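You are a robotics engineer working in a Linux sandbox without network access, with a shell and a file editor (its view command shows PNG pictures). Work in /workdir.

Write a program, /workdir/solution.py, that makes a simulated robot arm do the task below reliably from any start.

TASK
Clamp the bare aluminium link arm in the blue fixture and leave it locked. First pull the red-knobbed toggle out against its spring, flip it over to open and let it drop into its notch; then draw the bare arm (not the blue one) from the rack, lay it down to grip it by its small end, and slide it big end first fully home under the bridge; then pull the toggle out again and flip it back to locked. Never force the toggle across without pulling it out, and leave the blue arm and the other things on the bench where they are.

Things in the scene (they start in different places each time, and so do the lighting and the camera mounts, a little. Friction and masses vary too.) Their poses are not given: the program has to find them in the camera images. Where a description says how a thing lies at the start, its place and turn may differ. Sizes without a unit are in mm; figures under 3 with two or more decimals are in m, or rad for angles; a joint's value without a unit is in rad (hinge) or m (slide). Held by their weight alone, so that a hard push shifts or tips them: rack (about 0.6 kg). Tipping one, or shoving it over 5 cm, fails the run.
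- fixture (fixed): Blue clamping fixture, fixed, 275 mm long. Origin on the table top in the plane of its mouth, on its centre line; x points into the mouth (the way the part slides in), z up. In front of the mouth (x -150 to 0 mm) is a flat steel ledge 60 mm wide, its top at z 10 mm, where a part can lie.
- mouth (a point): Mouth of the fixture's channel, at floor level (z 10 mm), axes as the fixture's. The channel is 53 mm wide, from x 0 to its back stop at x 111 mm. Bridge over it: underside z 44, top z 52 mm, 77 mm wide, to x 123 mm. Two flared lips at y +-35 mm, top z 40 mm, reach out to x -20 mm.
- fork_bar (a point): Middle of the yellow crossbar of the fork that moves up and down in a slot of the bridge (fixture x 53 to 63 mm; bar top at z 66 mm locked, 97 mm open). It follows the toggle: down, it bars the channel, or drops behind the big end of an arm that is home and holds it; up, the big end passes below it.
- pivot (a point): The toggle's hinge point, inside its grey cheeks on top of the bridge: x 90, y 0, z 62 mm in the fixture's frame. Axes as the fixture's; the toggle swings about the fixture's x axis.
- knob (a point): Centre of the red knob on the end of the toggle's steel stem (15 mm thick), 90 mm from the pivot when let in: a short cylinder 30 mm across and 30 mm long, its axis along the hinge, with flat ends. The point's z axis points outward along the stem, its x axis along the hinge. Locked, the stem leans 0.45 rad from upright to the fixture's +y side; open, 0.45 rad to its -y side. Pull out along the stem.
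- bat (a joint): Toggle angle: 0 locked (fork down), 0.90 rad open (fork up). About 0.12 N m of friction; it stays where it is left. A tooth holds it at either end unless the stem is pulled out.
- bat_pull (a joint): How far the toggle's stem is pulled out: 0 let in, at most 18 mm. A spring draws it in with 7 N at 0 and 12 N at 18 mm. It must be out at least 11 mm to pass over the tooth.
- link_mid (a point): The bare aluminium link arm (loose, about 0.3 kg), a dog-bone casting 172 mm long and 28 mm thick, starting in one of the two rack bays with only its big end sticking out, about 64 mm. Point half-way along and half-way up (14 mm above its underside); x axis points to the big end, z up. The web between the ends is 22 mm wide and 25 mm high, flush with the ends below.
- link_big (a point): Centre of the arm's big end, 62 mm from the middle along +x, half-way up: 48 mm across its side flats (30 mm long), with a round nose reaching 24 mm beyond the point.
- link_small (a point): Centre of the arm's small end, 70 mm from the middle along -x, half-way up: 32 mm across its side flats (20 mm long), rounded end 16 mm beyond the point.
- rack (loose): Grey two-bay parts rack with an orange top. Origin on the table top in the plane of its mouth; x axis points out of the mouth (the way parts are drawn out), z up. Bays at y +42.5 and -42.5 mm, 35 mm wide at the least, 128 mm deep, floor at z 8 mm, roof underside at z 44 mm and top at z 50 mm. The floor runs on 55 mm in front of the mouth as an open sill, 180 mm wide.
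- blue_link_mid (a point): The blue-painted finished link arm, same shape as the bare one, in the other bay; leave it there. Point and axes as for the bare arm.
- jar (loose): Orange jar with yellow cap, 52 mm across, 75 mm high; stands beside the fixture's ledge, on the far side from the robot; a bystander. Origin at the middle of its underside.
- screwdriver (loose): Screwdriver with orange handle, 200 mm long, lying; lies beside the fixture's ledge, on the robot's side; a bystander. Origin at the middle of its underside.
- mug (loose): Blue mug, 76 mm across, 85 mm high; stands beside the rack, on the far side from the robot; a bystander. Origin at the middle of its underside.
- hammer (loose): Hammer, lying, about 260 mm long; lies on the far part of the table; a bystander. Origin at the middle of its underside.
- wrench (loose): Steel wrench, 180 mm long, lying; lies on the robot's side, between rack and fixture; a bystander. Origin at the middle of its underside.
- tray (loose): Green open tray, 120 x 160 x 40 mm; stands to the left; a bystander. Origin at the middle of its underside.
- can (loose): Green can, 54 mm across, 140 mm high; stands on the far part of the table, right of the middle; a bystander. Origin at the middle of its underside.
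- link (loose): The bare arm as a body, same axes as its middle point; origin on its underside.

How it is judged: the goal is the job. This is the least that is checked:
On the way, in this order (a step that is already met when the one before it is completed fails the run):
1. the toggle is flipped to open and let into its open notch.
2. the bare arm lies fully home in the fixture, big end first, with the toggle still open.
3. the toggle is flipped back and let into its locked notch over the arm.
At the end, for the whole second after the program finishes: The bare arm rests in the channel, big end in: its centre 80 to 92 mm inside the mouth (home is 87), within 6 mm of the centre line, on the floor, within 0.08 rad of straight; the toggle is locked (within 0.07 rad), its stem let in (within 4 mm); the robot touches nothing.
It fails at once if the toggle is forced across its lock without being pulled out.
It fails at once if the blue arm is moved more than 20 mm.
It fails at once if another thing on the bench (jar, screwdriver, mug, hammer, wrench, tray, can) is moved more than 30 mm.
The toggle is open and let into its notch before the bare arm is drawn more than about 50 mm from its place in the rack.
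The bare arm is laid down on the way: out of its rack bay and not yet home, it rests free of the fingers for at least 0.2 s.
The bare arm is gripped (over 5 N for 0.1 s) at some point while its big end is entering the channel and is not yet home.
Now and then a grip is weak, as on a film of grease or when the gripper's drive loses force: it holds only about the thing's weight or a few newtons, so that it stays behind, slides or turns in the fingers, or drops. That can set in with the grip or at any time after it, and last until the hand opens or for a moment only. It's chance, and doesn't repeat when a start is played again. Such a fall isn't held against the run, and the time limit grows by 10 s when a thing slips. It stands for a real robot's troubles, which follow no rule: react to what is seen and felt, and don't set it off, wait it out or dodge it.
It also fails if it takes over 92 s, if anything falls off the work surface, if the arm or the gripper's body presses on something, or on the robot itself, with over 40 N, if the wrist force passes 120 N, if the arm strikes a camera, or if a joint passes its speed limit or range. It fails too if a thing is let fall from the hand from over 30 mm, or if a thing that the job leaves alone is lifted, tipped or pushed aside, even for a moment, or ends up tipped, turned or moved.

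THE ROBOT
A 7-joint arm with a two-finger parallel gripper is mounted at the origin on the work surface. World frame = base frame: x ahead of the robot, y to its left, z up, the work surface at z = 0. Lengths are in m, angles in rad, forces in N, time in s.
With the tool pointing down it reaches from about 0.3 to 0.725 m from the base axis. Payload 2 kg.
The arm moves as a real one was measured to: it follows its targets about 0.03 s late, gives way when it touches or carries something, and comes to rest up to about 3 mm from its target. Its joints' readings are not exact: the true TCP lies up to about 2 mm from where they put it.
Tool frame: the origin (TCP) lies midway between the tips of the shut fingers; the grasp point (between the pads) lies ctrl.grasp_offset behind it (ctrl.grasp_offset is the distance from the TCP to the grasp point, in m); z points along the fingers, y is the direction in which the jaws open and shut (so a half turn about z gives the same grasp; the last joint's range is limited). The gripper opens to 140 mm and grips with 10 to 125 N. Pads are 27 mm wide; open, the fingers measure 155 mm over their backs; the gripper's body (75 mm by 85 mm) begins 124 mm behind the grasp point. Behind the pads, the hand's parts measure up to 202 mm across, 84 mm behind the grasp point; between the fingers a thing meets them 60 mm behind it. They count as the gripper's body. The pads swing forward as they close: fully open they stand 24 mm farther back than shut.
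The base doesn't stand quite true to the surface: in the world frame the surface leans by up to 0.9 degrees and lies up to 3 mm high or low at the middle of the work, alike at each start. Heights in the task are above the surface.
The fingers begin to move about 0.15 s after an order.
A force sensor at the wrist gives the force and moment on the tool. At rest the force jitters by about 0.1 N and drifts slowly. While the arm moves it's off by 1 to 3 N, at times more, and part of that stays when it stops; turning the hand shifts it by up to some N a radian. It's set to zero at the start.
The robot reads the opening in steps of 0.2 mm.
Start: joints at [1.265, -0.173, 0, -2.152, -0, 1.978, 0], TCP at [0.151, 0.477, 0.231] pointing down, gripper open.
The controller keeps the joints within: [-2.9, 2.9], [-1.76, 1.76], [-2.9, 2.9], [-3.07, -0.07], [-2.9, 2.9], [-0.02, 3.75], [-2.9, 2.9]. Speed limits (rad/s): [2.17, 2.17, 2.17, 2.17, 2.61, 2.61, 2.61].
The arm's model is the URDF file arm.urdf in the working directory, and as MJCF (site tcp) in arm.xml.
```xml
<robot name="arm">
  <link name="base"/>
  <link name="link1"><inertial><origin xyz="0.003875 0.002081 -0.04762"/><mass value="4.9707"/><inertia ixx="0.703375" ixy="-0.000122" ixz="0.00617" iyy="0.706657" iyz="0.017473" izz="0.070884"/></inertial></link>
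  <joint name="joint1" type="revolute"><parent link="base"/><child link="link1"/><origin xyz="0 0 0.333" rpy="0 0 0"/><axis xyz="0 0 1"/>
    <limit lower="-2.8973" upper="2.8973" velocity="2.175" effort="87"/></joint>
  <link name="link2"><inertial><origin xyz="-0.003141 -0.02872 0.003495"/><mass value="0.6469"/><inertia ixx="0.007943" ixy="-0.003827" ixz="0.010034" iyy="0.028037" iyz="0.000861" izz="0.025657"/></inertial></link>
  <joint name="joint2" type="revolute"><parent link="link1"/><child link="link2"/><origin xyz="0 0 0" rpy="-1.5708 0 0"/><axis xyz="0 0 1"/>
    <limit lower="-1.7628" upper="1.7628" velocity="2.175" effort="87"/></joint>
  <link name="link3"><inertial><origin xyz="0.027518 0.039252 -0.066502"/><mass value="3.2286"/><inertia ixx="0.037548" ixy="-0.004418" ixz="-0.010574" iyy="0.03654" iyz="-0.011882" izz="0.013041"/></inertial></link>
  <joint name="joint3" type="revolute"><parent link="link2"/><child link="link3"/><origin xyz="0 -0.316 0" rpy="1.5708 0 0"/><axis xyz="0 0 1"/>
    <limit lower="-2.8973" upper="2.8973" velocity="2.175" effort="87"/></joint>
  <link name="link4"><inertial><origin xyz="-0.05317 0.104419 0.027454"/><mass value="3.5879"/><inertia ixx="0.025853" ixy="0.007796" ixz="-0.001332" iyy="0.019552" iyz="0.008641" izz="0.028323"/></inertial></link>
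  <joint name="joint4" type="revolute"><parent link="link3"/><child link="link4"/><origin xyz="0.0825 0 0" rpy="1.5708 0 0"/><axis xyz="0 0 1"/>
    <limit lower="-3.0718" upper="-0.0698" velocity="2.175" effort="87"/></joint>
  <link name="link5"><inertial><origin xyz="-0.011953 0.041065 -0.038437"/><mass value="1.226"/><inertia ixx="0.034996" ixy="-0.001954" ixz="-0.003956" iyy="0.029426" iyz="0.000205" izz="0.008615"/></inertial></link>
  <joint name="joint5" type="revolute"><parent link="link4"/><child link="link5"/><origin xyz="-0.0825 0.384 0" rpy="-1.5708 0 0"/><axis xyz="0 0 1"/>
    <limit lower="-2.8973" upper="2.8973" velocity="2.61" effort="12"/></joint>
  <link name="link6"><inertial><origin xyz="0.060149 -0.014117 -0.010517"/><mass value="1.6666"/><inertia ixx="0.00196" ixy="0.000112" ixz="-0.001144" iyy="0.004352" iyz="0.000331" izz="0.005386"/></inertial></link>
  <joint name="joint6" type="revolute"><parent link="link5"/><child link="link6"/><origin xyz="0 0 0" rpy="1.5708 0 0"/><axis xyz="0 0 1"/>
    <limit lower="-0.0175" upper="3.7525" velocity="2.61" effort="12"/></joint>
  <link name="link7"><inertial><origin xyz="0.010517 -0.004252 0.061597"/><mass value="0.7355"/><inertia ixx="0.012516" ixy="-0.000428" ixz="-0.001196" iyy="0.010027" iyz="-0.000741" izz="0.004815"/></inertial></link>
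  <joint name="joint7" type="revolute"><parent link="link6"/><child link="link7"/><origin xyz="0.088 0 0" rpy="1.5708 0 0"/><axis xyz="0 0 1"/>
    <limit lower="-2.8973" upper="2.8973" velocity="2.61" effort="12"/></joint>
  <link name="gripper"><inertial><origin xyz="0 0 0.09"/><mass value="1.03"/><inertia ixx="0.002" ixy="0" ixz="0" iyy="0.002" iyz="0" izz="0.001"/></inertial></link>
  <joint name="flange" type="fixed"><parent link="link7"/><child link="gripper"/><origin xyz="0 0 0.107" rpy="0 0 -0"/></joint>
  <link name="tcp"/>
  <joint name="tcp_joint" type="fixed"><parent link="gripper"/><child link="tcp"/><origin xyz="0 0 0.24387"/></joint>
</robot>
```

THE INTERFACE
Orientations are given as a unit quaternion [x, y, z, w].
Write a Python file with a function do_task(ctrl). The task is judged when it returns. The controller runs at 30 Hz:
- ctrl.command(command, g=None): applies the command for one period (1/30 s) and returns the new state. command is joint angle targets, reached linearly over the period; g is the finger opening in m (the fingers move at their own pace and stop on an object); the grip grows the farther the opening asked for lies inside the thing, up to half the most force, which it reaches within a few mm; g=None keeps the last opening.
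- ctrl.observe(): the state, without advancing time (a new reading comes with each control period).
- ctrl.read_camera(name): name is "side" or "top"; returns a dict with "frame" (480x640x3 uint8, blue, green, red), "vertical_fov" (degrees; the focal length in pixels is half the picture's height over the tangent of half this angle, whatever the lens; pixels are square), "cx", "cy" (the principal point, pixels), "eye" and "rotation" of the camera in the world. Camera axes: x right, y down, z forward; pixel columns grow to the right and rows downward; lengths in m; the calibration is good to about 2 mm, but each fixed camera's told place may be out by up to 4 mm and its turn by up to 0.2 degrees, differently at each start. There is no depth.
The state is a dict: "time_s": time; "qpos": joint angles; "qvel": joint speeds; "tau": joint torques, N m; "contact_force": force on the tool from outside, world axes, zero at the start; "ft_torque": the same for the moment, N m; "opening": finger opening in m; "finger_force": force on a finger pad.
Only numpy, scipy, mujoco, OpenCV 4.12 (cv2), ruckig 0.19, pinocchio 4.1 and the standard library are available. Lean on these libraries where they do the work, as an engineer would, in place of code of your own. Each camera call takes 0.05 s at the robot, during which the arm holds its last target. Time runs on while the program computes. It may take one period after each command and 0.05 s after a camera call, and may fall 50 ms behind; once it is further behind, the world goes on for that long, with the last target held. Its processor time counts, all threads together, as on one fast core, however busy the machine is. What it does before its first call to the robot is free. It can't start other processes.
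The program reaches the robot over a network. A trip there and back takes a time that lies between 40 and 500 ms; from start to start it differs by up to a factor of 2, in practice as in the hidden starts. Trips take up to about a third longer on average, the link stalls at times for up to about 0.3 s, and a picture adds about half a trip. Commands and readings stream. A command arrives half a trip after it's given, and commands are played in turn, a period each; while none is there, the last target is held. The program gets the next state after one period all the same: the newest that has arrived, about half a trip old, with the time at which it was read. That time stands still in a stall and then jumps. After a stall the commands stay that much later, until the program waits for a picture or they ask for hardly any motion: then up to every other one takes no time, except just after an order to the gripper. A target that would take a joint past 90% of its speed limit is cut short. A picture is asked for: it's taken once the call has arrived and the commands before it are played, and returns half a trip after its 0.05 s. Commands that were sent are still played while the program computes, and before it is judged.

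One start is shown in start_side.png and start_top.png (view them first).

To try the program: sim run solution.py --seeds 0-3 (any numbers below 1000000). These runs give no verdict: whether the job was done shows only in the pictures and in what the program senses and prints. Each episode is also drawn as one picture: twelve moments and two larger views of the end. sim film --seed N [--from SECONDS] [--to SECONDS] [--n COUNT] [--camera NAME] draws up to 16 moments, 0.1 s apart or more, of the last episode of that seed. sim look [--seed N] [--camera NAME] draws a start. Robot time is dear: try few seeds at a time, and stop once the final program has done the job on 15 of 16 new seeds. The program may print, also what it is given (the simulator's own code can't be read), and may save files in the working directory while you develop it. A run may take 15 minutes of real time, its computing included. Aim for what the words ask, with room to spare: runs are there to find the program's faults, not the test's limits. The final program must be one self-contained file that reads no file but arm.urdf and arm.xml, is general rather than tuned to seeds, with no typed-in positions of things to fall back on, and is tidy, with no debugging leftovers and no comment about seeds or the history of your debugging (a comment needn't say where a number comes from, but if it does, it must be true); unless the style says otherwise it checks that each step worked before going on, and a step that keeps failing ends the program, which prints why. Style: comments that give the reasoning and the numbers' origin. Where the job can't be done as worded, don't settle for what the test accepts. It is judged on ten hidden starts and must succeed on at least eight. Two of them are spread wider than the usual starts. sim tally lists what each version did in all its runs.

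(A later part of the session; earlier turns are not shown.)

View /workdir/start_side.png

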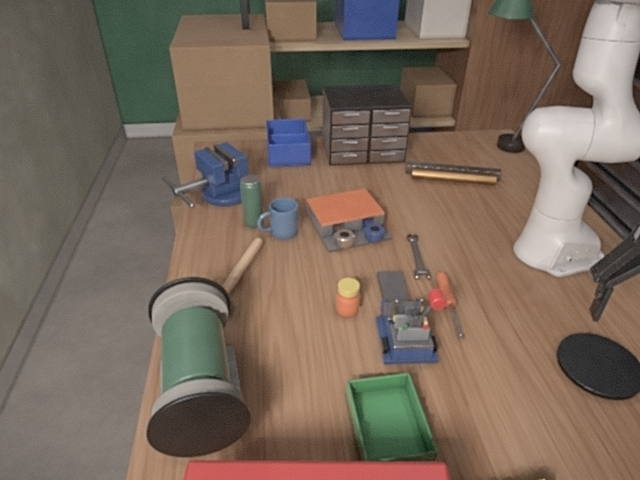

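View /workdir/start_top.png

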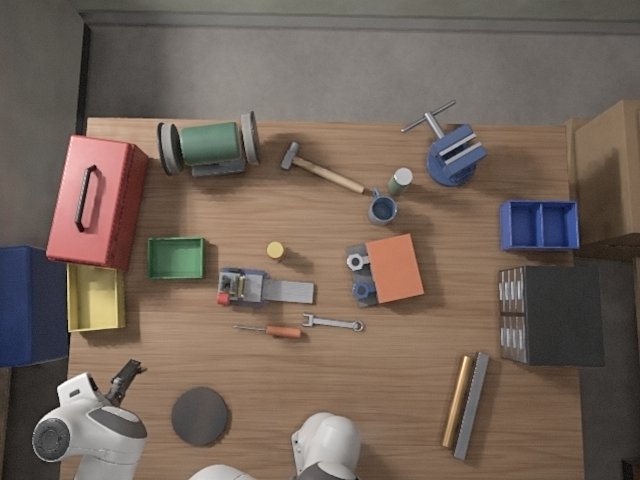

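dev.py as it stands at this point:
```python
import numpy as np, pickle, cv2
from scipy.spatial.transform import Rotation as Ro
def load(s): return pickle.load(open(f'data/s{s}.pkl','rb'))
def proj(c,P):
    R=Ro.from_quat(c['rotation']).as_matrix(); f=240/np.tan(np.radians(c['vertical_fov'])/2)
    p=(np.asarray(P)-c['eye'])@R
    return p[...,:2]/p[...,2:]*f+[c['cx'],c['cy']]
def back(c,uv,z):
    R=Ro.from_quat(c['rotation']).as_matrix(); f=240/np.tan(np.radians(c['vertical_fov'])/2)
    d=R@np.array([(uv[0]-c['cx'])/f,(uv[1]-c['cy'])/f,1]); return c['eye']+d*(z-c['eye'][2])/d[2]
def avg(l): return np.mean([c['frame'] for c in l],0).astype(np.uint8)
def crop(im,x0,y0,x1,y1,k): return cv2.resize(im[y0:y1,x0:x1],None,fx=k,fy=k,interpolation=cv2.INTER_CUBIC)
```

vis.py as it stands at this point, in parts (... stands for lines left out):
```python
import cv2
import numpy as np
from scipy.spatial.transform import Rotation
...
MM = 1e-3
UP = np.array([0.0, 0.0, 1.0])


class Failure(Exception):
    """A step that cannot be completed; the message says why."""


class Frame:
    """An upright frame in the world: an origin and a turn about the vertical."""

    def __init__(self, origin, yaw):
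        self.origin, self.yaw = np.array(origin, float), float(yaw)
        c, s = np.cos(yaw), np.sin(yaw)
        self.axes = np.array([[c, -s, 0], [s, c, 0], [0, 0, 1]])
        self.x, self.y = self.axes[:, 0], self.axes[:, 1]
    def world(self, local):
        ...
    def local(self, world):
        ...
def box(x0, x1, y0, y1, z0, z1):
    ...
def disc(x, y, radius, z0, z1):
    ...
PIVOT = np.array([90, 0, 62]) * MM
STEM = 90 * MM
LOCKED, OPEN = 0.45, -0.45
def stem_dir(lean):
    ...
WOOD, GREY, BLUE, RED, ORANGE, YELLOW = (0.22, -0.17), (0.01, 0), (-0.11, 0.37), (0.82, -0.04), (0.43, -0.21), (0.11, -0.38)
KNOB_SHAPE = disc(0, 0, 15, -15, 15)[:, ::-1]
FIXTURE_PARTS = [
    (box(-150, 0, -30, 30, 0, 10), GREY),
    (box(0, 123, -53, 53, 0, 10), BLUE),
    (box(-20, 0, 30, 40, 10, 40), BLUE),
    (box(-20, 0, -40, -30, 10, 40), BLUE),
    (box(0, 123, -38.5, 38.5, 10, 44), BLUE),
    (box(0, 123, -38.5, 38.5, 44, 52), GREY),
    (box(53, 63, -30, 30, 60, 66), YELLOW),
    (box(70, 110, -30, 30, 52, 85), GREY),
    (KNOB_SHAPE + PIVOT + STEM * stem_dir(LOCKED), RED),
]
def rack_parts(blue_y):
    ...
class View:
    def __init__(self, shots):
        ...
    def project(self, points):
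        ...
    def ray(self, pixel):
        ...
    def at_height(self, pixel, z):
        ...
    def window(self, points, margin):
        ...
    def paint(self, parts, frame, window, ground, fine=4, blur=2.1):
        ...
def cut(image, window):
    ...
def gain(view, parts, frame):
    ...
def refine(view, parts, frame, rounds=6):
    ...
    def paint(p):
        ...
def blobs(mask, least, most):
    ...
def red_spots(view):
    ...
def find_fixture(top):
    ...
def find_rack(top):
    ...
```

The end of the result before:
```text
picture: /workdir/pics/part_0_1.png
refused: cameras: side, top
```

```bash
cd /workdir; cat > solution.py <<'E'
"""Clamp the bare link arm in the blue fixture and leave it locked.

1. Find the fixture and the rack by fitting coloured block models to the pictures.
2. The cameras' told poses can put things nearly 10 mm off, and the channel leaves
   2.5 mm a side, so gauge the fixture by touch: height on the ledge, centre line by
   closing the jaws on the bridge, and position along it by closing them on the knob.
   The same offset then corrects all that the cameras see.
3. Open the toggle, lay the link on the ledge, slide it home, lock the toggle.

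Every step is watched through the wrist force and the finger opening, checked in a
picture afterwards, and if need be taken up again from the state that is seen.

"Link" is the part, "arm" the robot. Units are m, rad, N and s. Sizes come from the
task description unless a comment says that they were measured.
"""
import itertools

import cv2
import mujoco
import numpy as np
import ruckig
from scipy.ndimage import map_coordinates
from scipy.optimize import minimize
from scipy.spatial.transform import Rotation

cv2.setNumThreads(1)  # the time of all threads counts, and the pictures are small

MM = 1e-3
UP = np.array([0.0, 0.0, 1.0])
PERIOD = 1 / 30
TRIES = 4  # per step; more would not fit in the time allowed

LEDGE_TOP = 10 * MM
BRIDGE_WIDTH = 77 * MM
PIVOT = np.array([90, 0, 62]) * MM
STEM = 90 * MM  # pivot to knob centre, let in
STROKE = 18 * MM
KNOB_WIDTH = 30 * MM
LOCKED, OPEN = 0.45, -0.45  # the stem's lean towards the fixture's +y

SILL_TOP = 8 * MM
LINK_HEIGHT = 28 * MM
BIG_X, BIG_WIDTH = 62 * MM, 48 * MM  # x from the link's middle
SMALL_X, SMALL_WIDTH = -70 * MM, 32 * MM
TAIL_X = -86 * MM
HOME_X = 87 * MM - BIG_X  # the link's middle in the fixture's frame, when home


class Failure(Exception):
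    """A step cannot be completed; the message says why."""


# ---------------------------------------------------------------- geometry

class Frame:
    """An upright frame in the world: an origin and a turn about the vertical."""

    def __init__(self, origin, yaw):
        self.origin, self.yaw = np.array(origin, float), float(yaw)
        c, s = np.cos(yaw), np.sin(yaw)
        self.axes = np.array([[c, -s, 0], [s, c, 0], [0, 0, 1]])
        self.x, self.y = self.axes[:, 0], self.axes[:, 1]

    @classmethod
    def through(cls, local, world, yaw):
        """The frame that has its point `local` at `world`."""
        return cls(world - cls(np.zeros(3), yaw).world(local), yaw)

    def world(self, local):
        return np.asarray(local) @ self.axes.T + self.origin

    def local(self, world):
        return (np.asarray(world) - self.origin) @ self.axes


def wrap(angle):
    return (angle + np.pi) % (2 * np.pi) - np.pi


def turn(axis, angle):
    return Rotation.from_rotvec(axis * angle).as_matrix()


def pointing_down(yaw):
    """Tool axes with the fingers down and the jaws closing across the heading `yaw`."""
    return turn(UP, yaw) @ np.diag([1.0, -1.0, -1.0])


def stem_direction(lean):
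    return np.array([0, np.sin(lean), np.cos(lean)])


def knob_centre(lean, pull=0.0):
    return PIVOT + (STEM + pull) * stem_direction(lean)


def toggle_state(knob):
    """Lean and pull of the toggle, from the knob's centre in the fixture's frame."""
    _, y, z = knob - PIVOT
    return np.arctan2(y, z), np.hypot(y, z) - STEM


def within(local, x0, x1, half_width):
    """Whether points lie over a rectangle (mm) centred on their frame's x axis."""
    x, y = local[..., 0] / MM, local[..., 1] / MM
    return (x > x0) & (x < x1) & (np.abs(y) < half_width)


def box(x0, x1, y0, y1, z0, z1):
    """Corners of a box given in mm."""
    return np.array(list(itertools.product((x0, x1), (y0, y1), (z0, z1)))) * MM


def cylinder(x, y, radius, z0, z1):
    """Rim points of an upright cylinder given in mm."""
    return np.array([[x + radius * np.cos(a), y + radius * np.sin(a), z]
                     for a in np.arange(16) * np.pi / 8 for z in (z0, z1)]) * MM


# ------------------------------------------------------------------ vision

# A tint is (red - green, blue - green) / brightness, which light and shade hardly
# change. These values, and the blur of the cameras' colour, were measured in pictures.
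WOOD, GREY, BLUE = (0.22, -0.17), (0.01, 0.0), (-0.11, 0.37)
RED, ORANGE, YELLOW = (0.82, -0.04), (0.43, -0.21), (0.11, -0.38)
COLOUR_BLUR = 2.1  # pixels

# Convex parts in the order of painting, low to high. The sizes of the base plate,
# the cheeks, the rack's roof and the link's bores were measured in pictures.
FIXTURE_PARTS = [
    (box(-150, 0, -30, 30, 0, 10), GREY),  # ledge
    (box(0, 123, -53, 53, 0, 10), BLUE),  # base plate
    (box(-20, 0, 30, 40, 10, 40), BLUE),  # lips
    (box(-20, 0, -40, -30, 10, 40), BLUE),
    (box(0, 123, -38.5, 38.5, 10, 44), BLUE),  # walls
    (box(0, 123, -38.5, 38.5, 44, 52), GREY),  # bridge
    (box(53, 63, -30, 30, 60, 66), YELLOW),  # fork
    (box(70, 110, -30, 30, 52, 85), GREY),  # cheeks
    (cylinder(0, 0, 15, -15, 15)[:, ::-1] + knob_centre(LOCKED), RED),
]
BAY_Y, RACKED_BIG_X = 42.5, 40  # mm; a big end's centre in the rack's frame
BIG_BORE, SMALL_BORE = 12 * MM, 7 * MM  # radii


def rack_parts(blue_y):
    return [
        (box(-134, 55, -90, 90, 0, 8), GREY),  # floor and sill
        (box(-134, 0, -91, 91, 8, 44), GREY),  # walls
        (box(0, RACKED_BIG_X, blue_y - 11, blue_y + 11, 8, 33), BLUE),
        (cylinder(RACKED_BIG_X, blue_y, 24, 8, 36), BLUE),
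        (cylinder(RACKED_BIG_X, -blue_y, 24, 8, 36), GREY),
        (box(-134, 0, -91, 91, 44, 50), ORANGE),  # roof
    ]


def link_edges():
    """Pairs of points just on and just off the link's top face, along all its edges."""
    edges = []
    for a in np.arange(20) * np.pi / 10:
        out = np.array([np.cos(a), np.sin(a), 0])
        for x, width, bore in ((BIG_X, BIG_WIDTH, BIG_BORE), (SMALL_X, SMALL_WIDTH, SMALL_BORE)):
            centre = np.array([x, 0, LINK_HEIGHT])
            edges.append((centre + bore * out, -out))
            if out[0] * np.sign(x) > 0.8:  # the rounded tip
                edges.append((centre + width / 2 * out, out))
    flats = [(x, 24) for x in range(50, 75, 6)] + [(x, 16) for x in (-76, -70, -64)]
    web = [(x, 11) for x in range(-48, 35, 6)]
    for (x, y), side in itertools.product(flats + web, (1, -1)):
        edges.append((np.array([x * MM, side * y * MM, LINK_HEIGHT]), np.array([0, side, 0])))
    points, normals = np.array(edges).transpose(1, 0, 2)
    return np.array([points - 3 * MM * normals, points + 3 * MM * normals])  # 3 mm: one pixel


LINK_EDGES = link_edges()


class View:
    """One picture with its camera's geometry; `shift` corrects the camera's told place."""

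    def __init__(self, shot, shift=0.0):
        frame = shot["frame"].astype(np.float32)
        self.eye = np.asarray(shot["eye"]) + shift
        self.axes = Rotation.from_quat(shot["rotation"]).as_matrix()
        self.centre = np.array([shot["cx"], shot["cy"]])
        self.focal = frame.shape[0] / 2 / np.tan(np.radians(shot["vertical_fov"]) / 2)
        self.grey = cv2.cvtColor(frame, cv2.COLOR_BGR2GRAY) + 5  # kept above zero
        level = cv2.GaussianBlur(self.grey, (0, 0), COLOUR_BLUR)
        blue, green, red = cv2.split(frame)
        self.tint = cv2.merge([(red - green) / level, (blue - green) / level])

    def project(self, points):
        p = (points - self.eye) @ self.axes
        return p[..., :2] / p[..., 2:] * self.focal + self.centre

    def on_plane(self, pixel, normal, offset):
        """Where a pixel's ray meets the plane normal . p = offset."""
        ray = self.axes @ np.append((pixel - self.centre) / self.focal, 1)
        return self.eye + ray * (offset - normal @ self.eye) / (normal @ ray)

    def sample(self, image, points):
        pixels = self.project(points)
        return map_coordinates(image, [pixels[..., 1], pixels[..., 0]], order=1, mode="nearest")

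    def patch(self, parts, frame):
        """The tints around a model, and the pixel at which they begin."""
        pixels = self.project(frame.world(np.vstack([points for points, _ in parts])))
        size = np.array(self.grey.shape[::-1])
        lo = np.clip(pixels.min(0) - 6, 0, size - 2).astype(int)
        hi = np.clip(pixels.max(0) + 7, lo + 2, size).astype(int)
        return self.tint[lo[1]:hi[1], lo[0]:hi[0]], lo

    def paint(self, parts, frame, corner, shape, ground, fine):
        """The patch that a model would give, drawn `fine` times finer than the pixels."""
        height, width = shape[:2]
        canvas = cv2.merge([np.full((height * fine, width * fine), g, np.float32) for g in ground])
        for points, tint in parts:
            pixels = (self.project(frame.world(points)) - corner + 0.5) * fine - 0.5
            hull = cv2.convexHull(np.round(pixels * 16).astype(np.int32))
            cv2.fillConvexPoly(canvas, hull, tint, shift=4)
        canvas = cv2.resize(canvas, (width, height), interpolation=cv2.INTER_AREA)
        return cv2.GaussianBlur(canvas, (0, 0), COLOUR_BLUR)

    def likeness(self, parts, frame):
        """1 where the model explains the picture fully, -1 where there is bare table."""
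        seen, corner = self.patch(parts, frame)
        model = self.paint(parts, frame, corner, seen.shape, WOOD, fine=1)
        explained = np.sum((seen - WOOD) ** 2) - np.sum((seen - model) ** 2)
        return explained / (np.sum((model - WOOD) ** 2) + 1)

    def fit(self, parts, frame):
        """Refine a model's place and turn by Gauss-Newton steps that discount clutter."""
        seen, corner = self.patch(parts, frame)
        ground = np.median(np.vstack([seen[0], seen[-1], seen[:, 0], seen[:, -1]]), axis=0)

        def framed(pose):
            return Frame([pose[0], pose[1], frame.origin[2]], pose[2])

        def model(pose):
            return self.paint(parts, framed(pose), corner, seen.shape, ground, fine=4)

        pose = np.append(frame.origin[:2], frame.yaw)
        steps = np.diag([MM, MM, 0.01])
        for _ in range(3):
            slope = np.stack([(model(pose + s) - model(pose - s)).ravel() / 2 for s in steps], axis=1)
            for _ in range(3):
                miss = seen - model(pose)
                trust = np.repeat(1 / np.hypot(1, np.linalg.norm(miss, axis=2) / 0.15), 2)
                pose += steps @ np.linalg.lstsq(slope * trust[:, None], miss.ravel() * trust, rcond=None)[0]
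        return framed(pose)

    def red_spots(self):
        """Centres of knob-sized red blobs. The tints add up to 0.8 on red, under 0.3 elsewhere."""
        return [pixels.mean(0) for pixels in blobs(self.tint.sum(2) > 0.45, 50, 700)]

    def dark_spots(self):
        """Pixels that could be a bore: a few pixels of dark amid brighter grey."""
        light = np.log(self.grey)
        depth = cv2.GaussianBlur(light, (0, 0), 3.5) - cv2.GaussianBlur(light, (0, 0), 2.0)
        peak = (depth == cv2.dilate(depth, np.ones((5, 5)))) & (depth > 0.03)
        return np.argwhere(peak & (np.linalg.norm(self.tint, axis=2) < 0.15))[:, ::-1]


def blobs(mask, least, most):
    """The pixels (column, row) of each connected region whose area is in range."""
    _, labels, stats, _ = cv2.connectedComponentsWithStats(mask.astype(np.uint8))
    areas = stats[:, cv2.CC_STAT_AREA]
    return [np.argwhere(labels == i)[:, ::-1] for i in range(1, len(areas)) if least <= areas[i] <= most]


def agreed_yaw(from_top, from_side):
    """The mean turn of two fits, or the top camera's alone if the side one has strayed."""
    gap = wrap(from_side.yaw - from_top.yaw)
    return from_top.yaw + (gap / 2 if abs(gap) < 0.04 else 0)


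def find_fixture(top):
    """A rough frame: try every turn of the fixture about every red spot within reach."""
    knob = knob_centre(LOCKED)
    spots = [top.on_plane(pixel, UP, knob[2]) for pixel in top.red_spots()]
    guesses = [Frame.through(knob, spot, yaw) for spot in spots if np.hypot(*spot[:2]) < 0.85
               for yaw in np.arange(-np.pi, np.pi, 0.08)]
    scores = [top.likeness(FIXTURE_PARTS, guess) for guess in guesses]
    if max(scores, default=0) < 0.3:
        raise Failure("the fixture is not to be seen")
    return guesses[np.argmax(scores)]


def find_rack(top):
    """A rough frame and the blue link's y: try each side of the roof as the mouth."""
    orange = (top.tint[..., 0] > (WOOD[0] + ORANGE[0]) / 2) & (top.tint[..., 1] < -0.12)
    orange = cv2.morphologyEx(orange.astype(np.uint8), cv2.MORPH_OPEN, np.ones((5, 5)))
    guesses = []
    for pixels in blobs(orange, 1500, 5000):  # the roof covers about 2800 pixels
        outline = cv2.boxPoints(cv2.minAreaRect(pixels.astype(np.float32)))
        corners = np.array([top.on_plane(pixel, UP, 50 * MM) for pixel in outline])
        dx, dy, _ = corners[1] - corners[0]
        for quarter, blue_y in itertools.product(range(4), (BAY_Y, -BAY_Y)):
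            yaw = np.arctan2(dy, dx) + quarter * np.pi / 2
            guesses.append((Frame.through([-67 * MM, 0, 50 * MM], corners.mean(0), yaw), blue_y))
    scores = [top.likeness(rack_parts(blue_y), guess) for guess, blue_y in guesses]
    if max(scores, default=0) < 0.3:
        raise Failure("the rack is not to be seen")
    return guesses[np.argmax(scores)]


class Scene:
    """What is known of the bench. Touch corrects `fixture`, and all else follows it."""

    def __init__(self, ctrl):
        self.ctrl = ctrl
        self.first = {name: ctrl.read_camera(name) for name in ("top", "side")}
        top, side = View(self.first["top"]), View(self.first["side"])

        from_top = top.fit(FIXTURE_PARTS, find_fixture(top))
        from_side = side.fit(FIXTURE_PARTS, from_top)
        self.fixture_seen = {"top": from_top.origin, "side": from_side.origin}
        self.fixture = Frame((from_top.origin + from_side.origin) / 2, agreed_yaw(from_top, from_side))

        rough, self.blue_y = find_rack(top)
        from_top = top.fit(rack_parts(self.blue_y), rough)
        from_side = side.fit(rack_parts(self.blue_y), from_top)
        self.rack_seen = Frame(from_top.origin, agreed_yaw(from_top, from_side))

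    @property
    def rack(self):
        return Frame(self.rack_seen.origin + self.shift("top"), self.rack_seen.yaw)

    def shift(self, camera):
        return self.fixture.origin - self.fixture_seen[camera]

    def view_now(self, camera):
        return View(self.ctrl.read_camera(camera), self.shift(camera))

    def view_at_start(self, camera):
        return View(self.first[camera], self.shift(camera))

    def floor_at(self, point):
        """Height of the ledge, sill or table under one of the link's ends."""
        if within(self.fixture.local(point), -170, 123, 45):
            return self.fixture.origin[2] + LEDGE_TOP
        if within(self.rack.local(point), -134, 70, 100):
            return self.fixture.origin[2] + SILL_TOP
        return self.fixture.origin[2]

    def knob_in(self, side):
        """The knob's centre in the fixture's frame: the side camera faces the plane it swings in."""
        plane = self.fixture.x @ self.fixture.world(PIVOT)
        for pixel in side.red_spots():
            knob = self.fixture.local(side.on_plane(pixel, self.fixture.x, plane))
            lean, pull = toggle_state(knob)
            if abs(lean) < 0.7 and -12 * MM < pull < STROKE + 12 * MM:
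                return knob
        raise Failure("the toggle's knob is not to be seen")

    def see_toggle(self):
        """Lean and pull now. The first picture, where the toggle is locked, gives the bias."""
        bias = self.knob_in(self.view_at_start("side")) - knob_centre(LOCKED)
        return toggle_state(self.knob_in(self.view_now("side")) - bias)

    def racked_link(self):
        """The bare link as it starts. Its bay holds it straight and in place."""
        big_end = self.rack.world([RACKED_BIG_X * MM, -self.blue_y * MM, SILL_TOP])
        guess = Frame.through([BIG_X, 0, 0], big_end, self.rack.yaw)
        seen = self.fit_link(self.view_at_start("top"), guess)
        return Frame.through([BIG_X, 0, 0], seen.world([BIG_X, 0, 0]), self.rack.yaw)

    def link_evidence(self, top, guesses):
        """For each guess, the share of the link's edges seen as a step from bright to dark."""
        points = np.array([guess.world(LINK_EDGES) for guess in guesses])
        light = np.log(top.sample(top.grey, points))
        covered = within(self.fixture.local(points), -4, 130, 42) | within(self.rack.local(points), -138, 4, 95)
        return np.mean(np.tanh((light[:, 0] - light[:, 1]) / 0.4) * ~covered.any(axis=1), axis=1)

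    def fit_link(self, top, guess):
        def moved(change):  # one unit moves the ends by about 1 mm
            return Frame(guess.origin + [change[0] * MM, change[1] * MM, 0], guess.yaw + change[2] / 70)

        options = {"initial_simplex": np.vstack([np.zeros(3), 2 * np.eye(3)]), "xatol": 0.1, "maxfev": 120}
        return moved(minimize(lambda change: -self.link_evidence(top, [moved(change)])[0],
                              np.zeros(3), method="Nelder-Mead", options=options).x)

    def see_link(self):
        """Find the bare link wherever it lies, by trying every turn about every possible bore."""
        top = self.view_now("top")
        # Spots that were there from the start belong to look-alikes such as the wrench.
        old = self.view_at_start("top").dark_spots()
        table = self.fixture.origin[2]
        guesses = [self.racked_link()]
        for pixel in top.dark_spots():
            spot = top.on_plane(pixel, UP, table + LEDGE_TOP + LINK_HEIGHT)
            if within(self.fixture.local(spot), -550, 50, 250) and np.linalg.norm(old - pixel, axis=1).min() > 1.5:
                guesses += [Frame.through([x, 0, LINK_HEIGHT], spot, yaw)
                            for x in (BIG_X, SMALL_X) for yaw in np.arange(-np.pi, np.pi, 0.05)]
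        best = np.argsort(self.link_evidence(top, guesses))[-4:]
        fits = [self.fit_link(top, guesses[i]) for i in best]
        evidence = self.link_evidence(top, fits)
        if evidence.max() < 0.18:
            raise Failure("the bare link is not to be seen")
        link = fits[np.argmax(evidence)]
        # Slide it along the line of sight to the height of what it lies on.
        floor = np.mean([self.floor_at(link.world([x, 0, 0])) for x in (BIG_X, SMALL_X)])
        middle = top.on_plane(top.project(link.world(LINK_HEIGHT * UP)), UP, floor + LINK_HEIGHT)
        return Frame(middle - LINK_HEIGHT * UP, link.yaw)


# ------------------------------------------------------------------ motion

def timed(start, goal, speed, acceleration):
    """Jerk-limited positions from rest to rest, one for each control period."""
    count = len(start)
    request, result = ruckig.InputParameter(count), ruckig.Trajectory(count)
    request.current_position, request.target_position = list(start), list(goal)
    request.max_velocity = [speed] * count
    request.max_acceleration = [acceleration] * count
    request.max_jerk = [8 * acceleration] * count
    ruckig.Ruckig(count).calculate(request, result)
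    times = np.arange(1, result.duration / PERIOD + 1) * PERIOD
    return [np.array(result.at_time(min(t, result.duration))[0]) for t in times]


class Arm:
    """The robot. A pose is (TCP position, tool axes); `target` is the one last ordered."""

    JOINT_SPEED, JOINT_ACCELERATION = 1.5, 4.0  # the lowest speed limit is 2.17
    OVERLOAD = 60  # half of what the wrist may take
    # The spare joint is spent on keeping the elbow up (joint 3) and the forearm unrolled (5).
    POSTURE = np.diag([0, 0, 1, 0, 0.3, 0, 0])

    def __init__(self, ctrl):
        self.model = mujoco.MjModel.from_xml_path("arm.xml")
        self.data = mujoco.MjData(self.model)
        self.site = self.model.site("tcp").id
        self.ctrl = ctrl
        self.state = ctrl.observe()
        self.joints = np.array(self.state["qpos"])
        self.force_zero = np.zeros(3)
        self.stale = 0  # periods since the last new reading

    @property
    def target(self):
        return self.forward(self.joints)

    @property
    def pose(self):
        return self.forward(self.state["qpos"])

    @property
    def force(self):
        return self.state["contact_force"] - self.force_zero

    def forward(self, joints):
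        self.data.qpos[:] = joints
        mujoco.mj_kinematics(self.model, self.data)
        return self.data.site_xpos[self.site].copy(), self.data.site_xmat[self.site].reshape(3, 3).copy()

    def inverse(self, pose, seed=None):
        """Joint angles for a pose, or None if there are none within the joints' ranges."""
        position, axes = pose
        if seed is None:
            bearing = np.arctan2(position[1], position[0])
            heading = np.arctan2(axes[0, 1], -axes[1, 1])
            seed = [bearing, 0.2, 0, -1.9, 0, 2.1, wrap(bearing - heading)]
        joints, jacobian = np.array(seed), np.zeros((6, 7))
        for _ in range(40):
            at, turned = self.forward(joints)
            error = np.append(position - at, Rotation.from_matrix(axes @ turned.T).as_rotvec())
            mujoco.mj_comPos(self.model, self.data)
            mujoco.mj_jacSite(self.model, self.data, jacobian[:3], jacobian[3:], self.site)
            system = np.block([[self.POSTURE + 0.1 * np.eye(7), jacobian.T], [jacobian, -1e-7 * np.eye(6)]])
            step = np.linalg.solve(system, np.append(-self.POSTURE @ joints, error))[:7]
            joints += step * min(1, 0.3 / (np.abs(step).max() + 1e-9))
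            if np.abs(step).max() < 2e-4:
                break
        return joints if np.linalg.norm(error) < MM and self.margin(joints) > 0.03 else None

    def margin(self, joints):
        """Angle left to the nearest joint limit or to the stretched elbow (joint 4 at -0.47)."""
        low, high = self.model.jnt_range.T
        return min(np.min(joints - low), np.min(high - joints), -0.47 - joints[3])

    def ease(self, poses):
        """The least margin over some poses; negative if one is out of reach."""
        solutions = [self.inverse(pose) for pose in poses]
        return min(-1 if joints is None else self.margin(joints) for joints in solutions)

    def reach(self, pose, seed=None):
        joints = self.inverse(pose, seed)
        if joints is None:
            raise Failure(f"the arm cannot reach {np.round(pose[0], 3)}")
        return joints

    def send(self, joints, opening=None):
        previous = self.state["time_s"]
        self.joints, self.state = joints, self.ctrl.command(joints, opening)
        self.stale = self.stale + 1 if self.state["time_s"] == previous else 0
        if np.linalg.norm(self.state["contact_force"]) > self.OVERLOAD:
            raise Failure("the hand has run into something")

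    def wait(self, seconds):
        """Hold still, by the robot's clock so that a network stall does not count."""
        for _ in range(round(seconds / PERIOD)):
            self.send(self.joints)
            self.sit_out_stall()

    def sit_out_stall(self):
        while self.stale > 1:
            self.send(self.joints)

    def settle(self):
        """Wait until the orders under way have been played and the arm has stopped."""
        self.wait(0.1)
        for _ in range(30):
            if np.abs(self.state["qvel"]).max() < 0.02:
                break
            self.wait(PERIOD)

    def tare(self):
        """Zero the force reading, which shifts with every move."""
        self.settle()
        readings = []
        for _ in range(3):
            self.wait(PERIOD)
            readings.append(self.state["contact_force"])
        self.force_zero = np.mean(readings, axis=0)

    def travel(self, pose, opening=None):
        """A fast move in joint space, for use above everything on the bench."""
        for joints in timed(self.joints, self.reach(pose), self.JOINT_SPEED, self.JOINT_ACCELERATION):
            self.send(joints, opening)

    def follow(self, path, speed, until=None):
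        """Follow path(0..1) at up to `speed`. Returns whether `until` cut the move short."""
        knots = 12
        poses = [path(s) for s in np.linspace(0, 1, knots + 1)]
        joints = list(itertools.accumulate(poses, lambda seed, pose: self.reach(pose, seed), initial=self.joints))
        length = knots * np.linalg.norm(np.diff([p for p, _ in poses], axis=0), axis=1).max() + 1e-4
        sweep = knots * np.abs(np.diff(joints, axis=0)).max() + 1e-3
        rate = min(speed / length, self.JOINT_SPEED / sweep)
        for (s,) in timed([0.0], [1.0], rate, min(5 * rate, self.JOINT_ACCELERATION / sweep)):
            self.send(self.reach(path(s), self.joints))
            if until:
                self.sit_out_stall()  # a watched move must not go on blind
                if until():
                    return True
        return False

    def move(self, position, speed, axes=None, until=None):
        """Move in a straight line, turning to `axes` on the way if they are given."""
        start, held = self.target
        spin = np.zeros(3) if axes is None else Rotation.from_matrix(axes @ held.T).as_rotvec()
        return self.follow(lambda s: (start + s * (position - start), turn(spin, s) @ held), speed, until)

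    def move_to_height(self, z, speed, until=None):
        return self.move(np.append(self.target[0][:2], z), speed, until=until)

    def resisted(self, direction, limit):
        """A stop condition: something pushes back against a move along `direction`."""
        return lambda: -self.force @ direction > limit

    def relax(self):
        """Take the strain out of a contact by moving the target to where the hand is."""
        self.settle()
        position, axes = self.pose
        self.move(position, 0.06, axes)

    def set_jaws(self, opening):
        """Order an opening and wait until the fingers, which start 0.15 s late, have stopped."""
        self.settle()
        self.send(self.joints, opening)
        self.wait(0.3)
        for _ in range(12):
            before = self.state["opening"]
            self.wait(0.1)
            now = self.state["opening"]
            if abs(now - before) < 0.5 * MM and (abs(now - opening) < MM or self.state["finger_force"] > 1):
                break

    def grip(self, width):
        """Close at full force, which takes a few mm of squeeze; tells whether the thing is there."""
        self.set_jaws(width - 12 * MM)
        return self.holds(width)

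    def holds(self, width):
        """Whether the opening fits a thing this wide. The pads were measured to give up to 3 mm."""
        return -5 * MM < self.state["opening"] - width < 2 * MM


# -------------------------------------------------------------------- task

CRUISE = 0.21  # TCP height for travel; the knob's top is at most 185 mm high
FAST, CAREFUL, PROBING = 0.35, 0.09, 0.02  # speeds
# The force reads up to 3 N wrong in motion, so a touch needs 6 N and a bump more.
TOUCH, BUMP = 6, 12


def rise(arm):
    position, _ = arm.target
    if position[2] < CRUISE:
        arm.move_to_height(CRUISE, FAST)


def descend(arm, position, axes, opening):
    """Come down on a point from above, slowly at the end. Tells whether the way was free."""
    rise(arm)
    arm.travel((np.append(position[:2], CRUISE), axes), opening)
    arm.move(position + 35 * MM * UP, FAST)
    arm.tare()
    return not arm.move(position, CAREFUL, until=arm.resisted(-UP, BUMP))


def best_half_turn(arm, places):
    """0 or pi: the one of two equal grasps that better suits some (position, heading) pairs."""
    def cost(flip):
        poses = [(position, pointing_down(yaw + flip)) for position, yaw in places]
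        if arm.ease(poses) < 0:
            return np.inf
        wrist = np.array([arm.reach(pose)[6] for pose in poses])
        return abs(wrist[0] - arm.joints[6]) + 20 * max(0, np.abs(wrist).max() - 2.4)  # its limit is 2.9

    return min((0, np.pi), key=cost)


def gauge_fixture(arm, scene):
    """Correct the fixture's height and centre line by touch."""
    fixture = scene.fixture
    # The jaws go 18 mm behind the mouth: clear of the lips, the fork and the knob.
    ledge, bridge = fixture.world(np.array([[-60, 0, 22], [18, 0, 30]]) * MM)
    axes = pointing_down(fixture.yaw + best_half_turn(arm, [(ledge, fixture.yaw), (bridge, fixture.yaw)]))
    if not (descend(arm, ledge, axes, 0.0) and arm.move_to_height(-5 * MM, PROBING, arm.resisted(-UP, TOUCH))):
        raise Failure("the ledge is not where it was seen")
    arm.settle()
    fixture.origin[2] = arm.pose[0][2] - LEDGE_TOP

    wide = BRIDGE_WIDTH + 30 * MM
    arm.move_to_height(70 * MM, FAST)
    arm.move(np.append(bridge[:2], 70 * MM), FAST)
    arm.set_jaws(wide)  # only here, past the jar
    if arm.move(bridge, CAREFUL, until=arm.resisted(-UP, BUMP)):
        raise Failure("the bridge is not where it was seen")
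    for _ in range(TRIES):
        # The arm is soft (2.3 N/mm measured), so the jaws draw the hand onto the centre line.
        arm.set_jaws(BRIDGE_WIDTH - 3 * MM)
        centred, offset = arm.holds(BRIDGE_WIDTH), fixture.local(arm.pose[0])[1]
        arm.relax()
        arm.set_jaws(wide)
        if centred:
            fixture.origin += offset * fixture.y
            return
    raise Failure("the jaws do not close on the bridge")


class Toggle:
    """Works the toggle by the knob's flat ends, turning the hand along with the stem."""

    DEPTH = 15 * MM  # of the knob's centre behind the fingertips: its whole face is on the pads
    STAND_OFF = 80 * MM  # from here the fingers do not hide the knob from the side camera
    JAWS = KNOB_WIDTH + 30 * MM
    PULL = 18  # more than the spring's 12 N, so the stem is out against its stop
    PULL_LOST = 8  # less than the spring's 10 N at the tooth's height, so the stem has gone in
    CLEAR = 13 * MM  # the tooth needs 11 mm

    def __init__(self, arm, scene):
        self.arm, self.scene, self.fixture = arm, scene, scene.fixture
        self.slant, self.flip = max(itertools.product(np.arange(-0.75, 0.8, 0.15), (0, np.pi)), key=self.merit)

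    def merit(self, grasp):
        """The knob is round, so the hand may slant from the stem where reach calls for it."""
        places = [(STROKE + 10 * MM, self.DEPTH), (0, self.DEPTH), (0, -self.STAND_OFF)]
        poses = [self.hand_pose(lean, pull, depth, grasp) for lean in (LOCKED, OPEN) for pull, depth in places]
        return min(self.arm.ease(poses), 0.6) - 0.2 * abs(grasp[0])

    def hand_pose(self, lean, pull, depth=DEPTH, grasp=None):
        slant, flip = grasp or (self.slant, self.flip)
        axes = turn(self.fixture.x, -lean - slant) @ pointing_down(self.fixture.yaw - np.pi / 2 + flip)
        return self.fixture.world(knob_centre(lean, pull)) + depth * axes[:, 2], axes

    def felt(self):
        """Lean and pull of a knob that sits in the hand where it was gripped."""
        position, axes = self.arm.pose
        return toggle_state(self.fixture.local(position - self.DEPTH * axes[:, 2]))

    def loads(self):
        """The hand's force on the knob: outward along the stem, and across it."""
        lean, _ = self.felt()
        force = -self.arm.force @ self.fixture.axes
        return force @ stem_direction(lean), force @ stem_direction(lean + np.pi / 2)

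    def throw(self, start, goal):
        """Bring the toggle from one notch into the other and see that it is there."""
        lean, pull = start, 0.0
        for _ in range(TRIES):
            if self.take_hold(lean, pull):
                if self.pull_out(lean):
                    self.swing(lean, goal)
                self.let_in()
            self.let_go()
            lean, pull = self.scene.see_toggle()
            if abs(lean - goal) < 0.06 and pull < 4 * MM:
                return
            print(f"toggle {abs(lean - goal):.2f} rad from its notch and {pull / MM:.0f} mm out; gripping it again")
            lean, pull = np.clip(lean, OPEN, LOCKED), np.clip(pull, 0, STROKE)
        raise Failure(f"the toggle will not go into its {'open' if goal == OPEN else 'locked'} notch")

    def take_hold(self, lean, pull):
        arm = self.arm
        position, axes = self.hand_pose(lean, pull)
        rise(arm)
        arm.travel(self.hand_pose(lean, pull, -self.STAND_OFF), self.JAWS)
        arm.tare()
        if arm.move(position, 1.5 * CAREFUL, until=arm.resisted(axes[:, 2], BUMP)):
            return False
        arm.tare()
        if not arm.grip(KNOB_WIDTH):
            return False
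        # The jaws have drawn the hand onto the knob's mid-plane, which gauges the fixture's x.
        self.fixture.origin += (self.fixture.local(arm.pose[0])[0] - PIVOT[0]) * self.fixture.x
        arm.move(self.hand_pose(lean, pull)[0], CAREFUL)
        return True

    def pull_out(self, lean):
        """Pull until the stem's stop is felt; the soft arm's target must go about 8 mm past it."""
        self.arm.move(self.hand_pose(lean, STROKE + 4 * MM)[0], 0.05, until=lambda: self.loads()[0] > self.PULL)
        self.arm.move(self.hand_pose(lean, STROKE + 16 * MM)[0], PROBING,
                      until=lambda: self.loads()[0] > self.PULL - 3)
        self.arm.settle()
        return self.loads()[0] > self.PULL - 4 and self.is_out()

    def is_out(self):
        """The spring pulls back, and the hand is where a fully drawn stem puts it."""
        in_range = self.CLEAR < self.felt()[1] < STROKE + 6 * MM
        return in_range and self.loads()[0] > self.PULL_LOST and self.arm.holds(KNOB_WIDTH)

    def swing(self, start, goal):
        """Swing across under steady pull; stop at once if the stem goes in or something bars it."""
        position, axes = self.arm.target
        _, reach = toggle_state(self.fixture.local(position - self.DEPTH * axes[:, 2]))
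        end = goal + 0.015 * np.sign(goal)  # 1.6 mm over, as the arm stops short of its target

        def keep_pull_or_stop():
            nonlocal reach
            along, across = self.loads()
            reach += 0.03 * MM * (self.PULL - along)  # slow enough for the network's delay
            return not self.is_out() or abs(across) > BUMP

        self.arm.follow(lambda s: self.hand_pose(start + s * (end - start), reach), 0.055, keep_pull_or_stop)
        self.arm.settle()

    def let_in(self):
        """Give way to the spring until the stem rests, in a notch or on the tooth."""
        if self.arm.holds(KNOB_WIDTH) and self.loads()[0] > TOUCH:
            lean, _ = self.felt()
            position, axes = self.hand_pose(lean, -2 * MM)
            self.arm.move(position, 0.04, axes, until=lambda: self.loads()[0] < 0)

    def let_go(self):
        self.arm.relax()
        self.arm.set_jaws(self.JAWS)
        position, axes = self.arm.target
        self.arm.move(position - (self.DEPTH + self.STAND_OFF) * axes[:, 2], FAST)


GRIP_HEIGHT = 7 * MM  # of the TCP over the link's underside: 20 mm of pad bears, and the tips stay free
LAY_X = -48 * MM  # big end on the ledge: fingers clear of the lips, centre of mass well supported
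LOW_CARRY, HIGH_CARRY = 22 * MM, 95 * MM  # of the underside: over the ledge and wrench, or over the jar and mug


def plan_carry(scene, start, goal):
    """A curve of (x, y, yaw) for the big end, and the height to carry at.

    The link is carried low, so that it lands flat and close by if it slips, and hence
    round what stands on the bench. Only if there is no way round is it lifted over.
    """
    top = scene.view_at_start("top")
    things = (np.linalg.norm(top.tint - WOOD, axis=2) > 0.14).astype(np.uint8)
    for part in (box(-160, 0, -40, 40, 0, 10), box(-30, 130, -62, 62, 0, 50)):
        cv2.fillConvexPoly(things, cv2.convexHull(top.project(scene.fixture.world(part)).astype(np.int32)), 0)
    tall = things & (np.linalg.norm(top.tint, axis=2) > 0.2)  # the grey things, wrench and sill, are flat
    pixel_size = top.eye[2] / top.focal

    def curve(s, bow):
        return start + s * (goal - start) + 4 * s * (1 - s) * bow

    shifts = np.linspace(-0.045, 0.045, 7)
    bows = np.array(list(itertools.product(shifts, shifts, np.linspace(-0.3, 0.3, 5))))
    x, y, yaw = np.moveaxis(curve(np.linspace(0, 1, 20)[:, None], bows[:, None]), 2, 0)[..., None]
    # Circles (along, across, radius) that cover the link and the two fingers.
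    along, across, radius = MM * np.array([(0, 0, 28), (0, 26, 18), (0, -26, 18), (-40, 0, 14), (-62, 0, 14),
                                           (-85, 0, 14), (-108, 0, 14), (-132, 0, 19)]).T
    xs, ys = x + along * np.cos(yaw) - across * np.sin(yaw), y + along * np.sin(yaw) + across * np.cos(yaw)
    points = np.stack([xs, ys, np.full_like(xs, LOW_CARRY)], axis=-1)

    def gaps(mask):
        distance = cv2.distanceTransform(1 - mask, cv2.DIST_L2, 5) * pixel_size
        return (top.sample(distance, points) - radius).min(axis=2)

    gap = gaps(tall).min(axis=1)
    crowding = np.maximum(0, 25 * MM - gaps(things)).mean(axis=1)
    detour = np.linalg.norm(bows * [1, 1, 0.1], axis=1)
    best = np.argmin(3 * np.maximum(0, 20 * MM - gap) + crowding + 0.1 * detour)
    return (lambda s: curve(s, bows[best])), (LOW_CARRY if gap[best] > 6 * MM else HIGH_CARRY)


def draw_out(arm, scene, link, trouble):
    """Draw the held link out of its bay, if it is in one. Returns whether that went well."""
    rack = scene.rack
    tail = rack.local(link.world([TAIL_X, 0, 0]))
    # Pads can slide 28 mm along the flats before the opening shows it; go that far and a bit.
    distance = 32 * MM - tail[0]
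    if not within(tail, -134, 10, 91):
        return True
    arm.move(arm.target[0] + 3.5 * MM * UP, CAREFUL)  # the bay has 8 mm of headroom
    start, axes = arm.target
    # The big end climbs, pivoting about the tail, to pass over the wrench or the ledge.
    climb = 10 * MM
    return not arm.follow(lambda s: (start + s * (distance * rack.x + climb * UP),
                                     turn(rack.y, -s * climb / (BIG_X - TAIL_X)) @ axes), 0.11, trouble)


def lay_on_ledge(arm, scene, link):
    """Take the link by its big end, from the rack or wherever it lies, and lay it before the mouth."""
    fixture = scene.fixture
    grasp = link.world([BIG_X, 0, GRIP_HEIGHT])
    grasp[2] = max(grasp[2], scene.floor_at(grasp) + GRIP_HEIGHT)
    place = fixture.world([LAY_X, 0, LEDGE_TOP + GRIP_HEIGHT])
    flip = best_half_turn(arm, [(grasp, link.yaw), (place, fixture.yaw)])
    jaws = BIG_WIDTH + 24 * MM  # leaves a finger mid-way between the two links in the rack

    def trouble():
        return not arm.holds(BIG_WIDTH) or np.linalg.norm(arm.force) > 1.5 * BUMP

    if (descend(arm, grasp, pointing_down(link.yaw + flip), jaws) and arm.grip(BIG_WIDTH)
            and draw_out(arm, scene, link, trouble)):
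        curve, height = plan_carry(scene, np.append(arm.target[0][:2], link.yaw),
                                   np.append(place[:2], link.yaw + wrap(fixture.yaw - link.yaw)))

        def carried(s):
            x, y, yaw = curve(s)
            return np.array([x, y, fixture.origin[2] + height + GRIP_HEIGHT]), pointing_down(yaw + flip)

        position, axes = carried(0)
        if not (arm.move(position, CAREFUL, axes, trouble) or arm.follow(carried, 0.15, trouble)):
            arm.tare()
            if not arm.move(place + 10 * MM * UP, CAREFUL, until=arm.resisted(-UP, TOUCH)):
                arm.move(place - 10 * MM * UP, PROBING, until=arm.resisted(-UP, TOUCH))
    arm.relax()
    arm.set_jaws(jaws)


def slide_home(arm, scene, link):
    """Slide the link in by its small end. Tells whether it was felt to meet a stop."""
    fixture = scene.fixture
    grasp = np.append(link.world([SMALL_X, 0, 0])[:2], fixture.origin[2] + LEDGE_TOP + GRIP_HEIGHT)
    jaws = SMALL_WIDTH + 24 * MM

    def on_line(x):
        return fixture.world([x, 0, LEDGE_TOP + GRIP_HEIGHT + MM])  # 1 mm up, so as not to press on the ledge

    home = HOME_X + SMALL_X
    flip = best_half_turn(arm, [(grasp, link.yaw), (on_line(home), fixture.yaw)])
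    stopped = arm.resisted(fixture.x, BUMP)

    def stopped_or_lost():
        return stopped() or not arm.holds(SMALL_WIDTH)

    seated = False
    if descend(arm, grasp, pointing_down(link.yaw + flip), jaws) and arm.grip(SMALL_WIDTH):
        start = fixture.local(grasp)[0]
        # Line up, slide, then feel for the back stop; the soft arm needs 5 mm more to press on it.
        for x, speed in ((start, 0.03), (max(start, home - 6 * MM), CAREFUL), (home + 12 * MM, PROBING)):
            if arm.move(on_line(x), speed, pointing_down(fixture.yaw + flip), stopped_or_lost):
                break
        arm.settle()
        seated = -arm.force @ fixture.x > TOUCH
    arm.relax()
    arm.set_jaws(jaws)
    return seated


def look_at_link(arm, scene):
    """Swing the arm out of the top camera's way, to the side away from the rack, and look."""
    fixture, rack = (np.arctan2(frame.origin[1], frame.origin[0]) for frame in (scene.fixture, scene.rack))
    bearing = fixture + 0.6 * np.sign(fixture - rack)
    rise(arm)
    arm.travel((Frame(CRUISE * UP, bearing).world([0.45, 0, 0]), pointing_down(bearing - arm.joints[6])))
    arm.settle()
    return scene.see_link()


def load_link(arm, scene):
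    """Bring the link home, choosing each move from where it is seen to lie."""
    link = scene.racked_link()
    lays = slides = 0
    seated = False
    while True:
        x, y, _ = scene.fixture.local(link.origin)
        skew = abs(wrap(link.yaw - scene.fixture.yaw))
        if seated and abs(x - HOME_X) < 3.5 * MM and abs(y) < 5 * MM and skew < 0.06:
            return
        # It lies flat on the ledge if its middle is over it with some mm to spare.
        on_ledge = within(scene.fixture.local(link.origin), -145, 40, 20) and skew < 0.3
        if (slides if on_ledge else lays) == TRIES:
            raise Failure("the link will not slide home" if on_ledge else "the link cannot be laid on the ledge")
        if slides if on_ledge else lays:
            print(f"link at x {x / MM:.0f}, y {y / MM:.0f} mm from the mouth; gripping it again")
        if on_ledge:
            seated = slide_home(arm, scene, link)
            slides += 1
        else:
            lay_on_ledge(arm, scene, link)
            lays += 1
        link = look_at_link(arm, scene)


def do_task(ctrl):
    arm = Arm(ctrl)
    try:
        scene = Scene(ctrl)
        toggle = Toggle(arm, scene)
        gauge_fixture(arm, scene)
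        toggle.throw(LOCKED, OPEN)
        load_link(arm, scene)
        toggle.throw(OPEN, LOCKED)
    except Failure as failure:
        print(f"stopped: {failure}")
    else:
        print("done: the link is home and the toggle is locked")
E
cat > t3.py <<'E'
from solution import *
import dev,time,types
class C:
    def __init__(s,k): s.d=dev.load(k)
    def observe(s): return dict(qpos=np.array([1.265,-.173,0,-2.152,0,1.978,0]))
    def read_camera(s,n): return s.d[n][np.random.randint(3)]
for k in range(4):
    c=C(k);t=time.process_time();sc=Scene(c);t1=time.process_time();a=Arm(c);T=Toggle(a,sc);t2=time.process_time()
    l=sc.see_link();t3=time.process_time()
    print(k,sc.see_toggle(),(sc.knob_in(sc.view_at_start('side'))-knob_centre(LOCKED)).round(4),sc.rack.local(l.world([BIG_X,0,0])).round(4),sc.link_evidence(sc.view_now('top'),[l]),T.slant,T.flip,np.diff([t,t1,t2,t3]).round(2))
for x in(.38,.45,.55,.65,.70):
  for y in(0,.22):
    for yaw in(60,90,120):
        T=Toggle(a,types.SimpleNamespace(fixture=Frame([x,y,0],np.radians(yaw))))
        qs=[a.inverse(T.hand_pose(l,.026)) for l in np.linspace(.45,-.45,10)]
        print(x,y,yaw,round(T.slant,2),T.flip,round(T.merit((T.slant,T.flip))+.2*abs(T.slant),2),None if any(q is None for q in qs) else (np.abs(np.diff(qs,axis=0)).max()*10).round(1), round(a.ease([(T.fixture.world([.018,0,CRUISE]),pointing_down(T.fixture.yaw))]),2))
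E
OMP_NUM_THREADS=1 python3 t3.py
```

```text
0 (np.float64(0.4487852323566899), np.float64(0.00011050954633751164)) [ 0.     -0.0001  0.0016] [ 0.042  -0.0423  0.008 ] [0.3828345] 0.4500000000000002 0 [0.16 0.18 0.05]
1 (np.float64(0.45), np.float64(0.0)) [ 0.     -0.0009  0.0009] [ 0.042  -0.0421  0.008 ] [0.3596189] 0.15000000000000013 0 [0.15 0.13 0.07]
2 (np.float64(0.44992323569809134), np.float64(0.00011062920531083875)) [ 0.     -0.0003  0.0002] [ 0.042  -0.0419  0.008 ] [0.37570977] 0.15000000000000013 0 [0.13 0.14 0.04]
3 (np.float64(0.4479051314617263), np.float64(0.00014917196592692528)) [-0.     -0.0003  0.001 ] [ 0.0422 -0.0426  0.008 ] [0.37684745] 1.1102230246251565e-16 0 [0.11 0.14 0.07]
0.38 0 60 -0.3 0 0.34 1.6 0.56
0.38 0 90 -0.3 0 0.16 1.8 0.53
0.38 0 120 -0.6 0 0.3 1.8 0.51
0.38 0.22 60 0.0 0 0.6 1.6 0.74
0.38 0.22 90 -0.15 0 0.4 1.9 0.72
0.38 0.22 120 -0.15 0 0.16 2.0 0.69
0.45 0 60 -0.15 0 0.43 2.0 0.75
0.45 0 90 -0.15 0 0.19 2.1 0.73
0.45 0 120 -0.3 0 0.23 1.9 0.7
0.45 0.22 60 0.0 0 0.6 1.6 0.93
0.45 0.22 90 0.0 0 0.43 2.2 0.91
0.45 0.22 120 0.0 0 0.15 2.3 0.88
0.55 0 60 0.15 0 0.48 2.4 1.08
0.55 0 90 0.15 0 0.12 2.4 1.05
0.55 0 120 0.0 0 0.24 2.2 0.83
0.55 0.22 60 0.3 0 0.6 1.7 1.27
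0.55 0.22 90 0.3 0 0.44 3.0 1.24
0.55 0.22 120 0.15 0 0.18 2.9 1.2
0.65 0 60 0.45 0 0.6 2.5 1.09
0.65 0 90 0.3 0 0.17 9.6 1.14
0.65 0 120 0.3 0 0.28 3.9 0.83
0.65 0.22 60 0.75 3.141592653589793 0.6 1.6 0.87
0.65 0.22 90 0.6 0 0.42 3.6 0.91
0.65 0.22 120 0.0 0 -1.0 None 0.97
0.7 0 60 0.6 0 0.56 2.5 0.81
0.7 0 90 0.45 0 0.1 9.3 0.86
0.7 0 120 0.45 0 0.4 3.7 0.83
0.7 0.22 60 0.75 0 0.44 2.4 0.49
0.7 0.22 90 0.6 0 0.45 3.8 0.57
0.7 0.22 120 0.45 0 0.13 11.2 0.65
```

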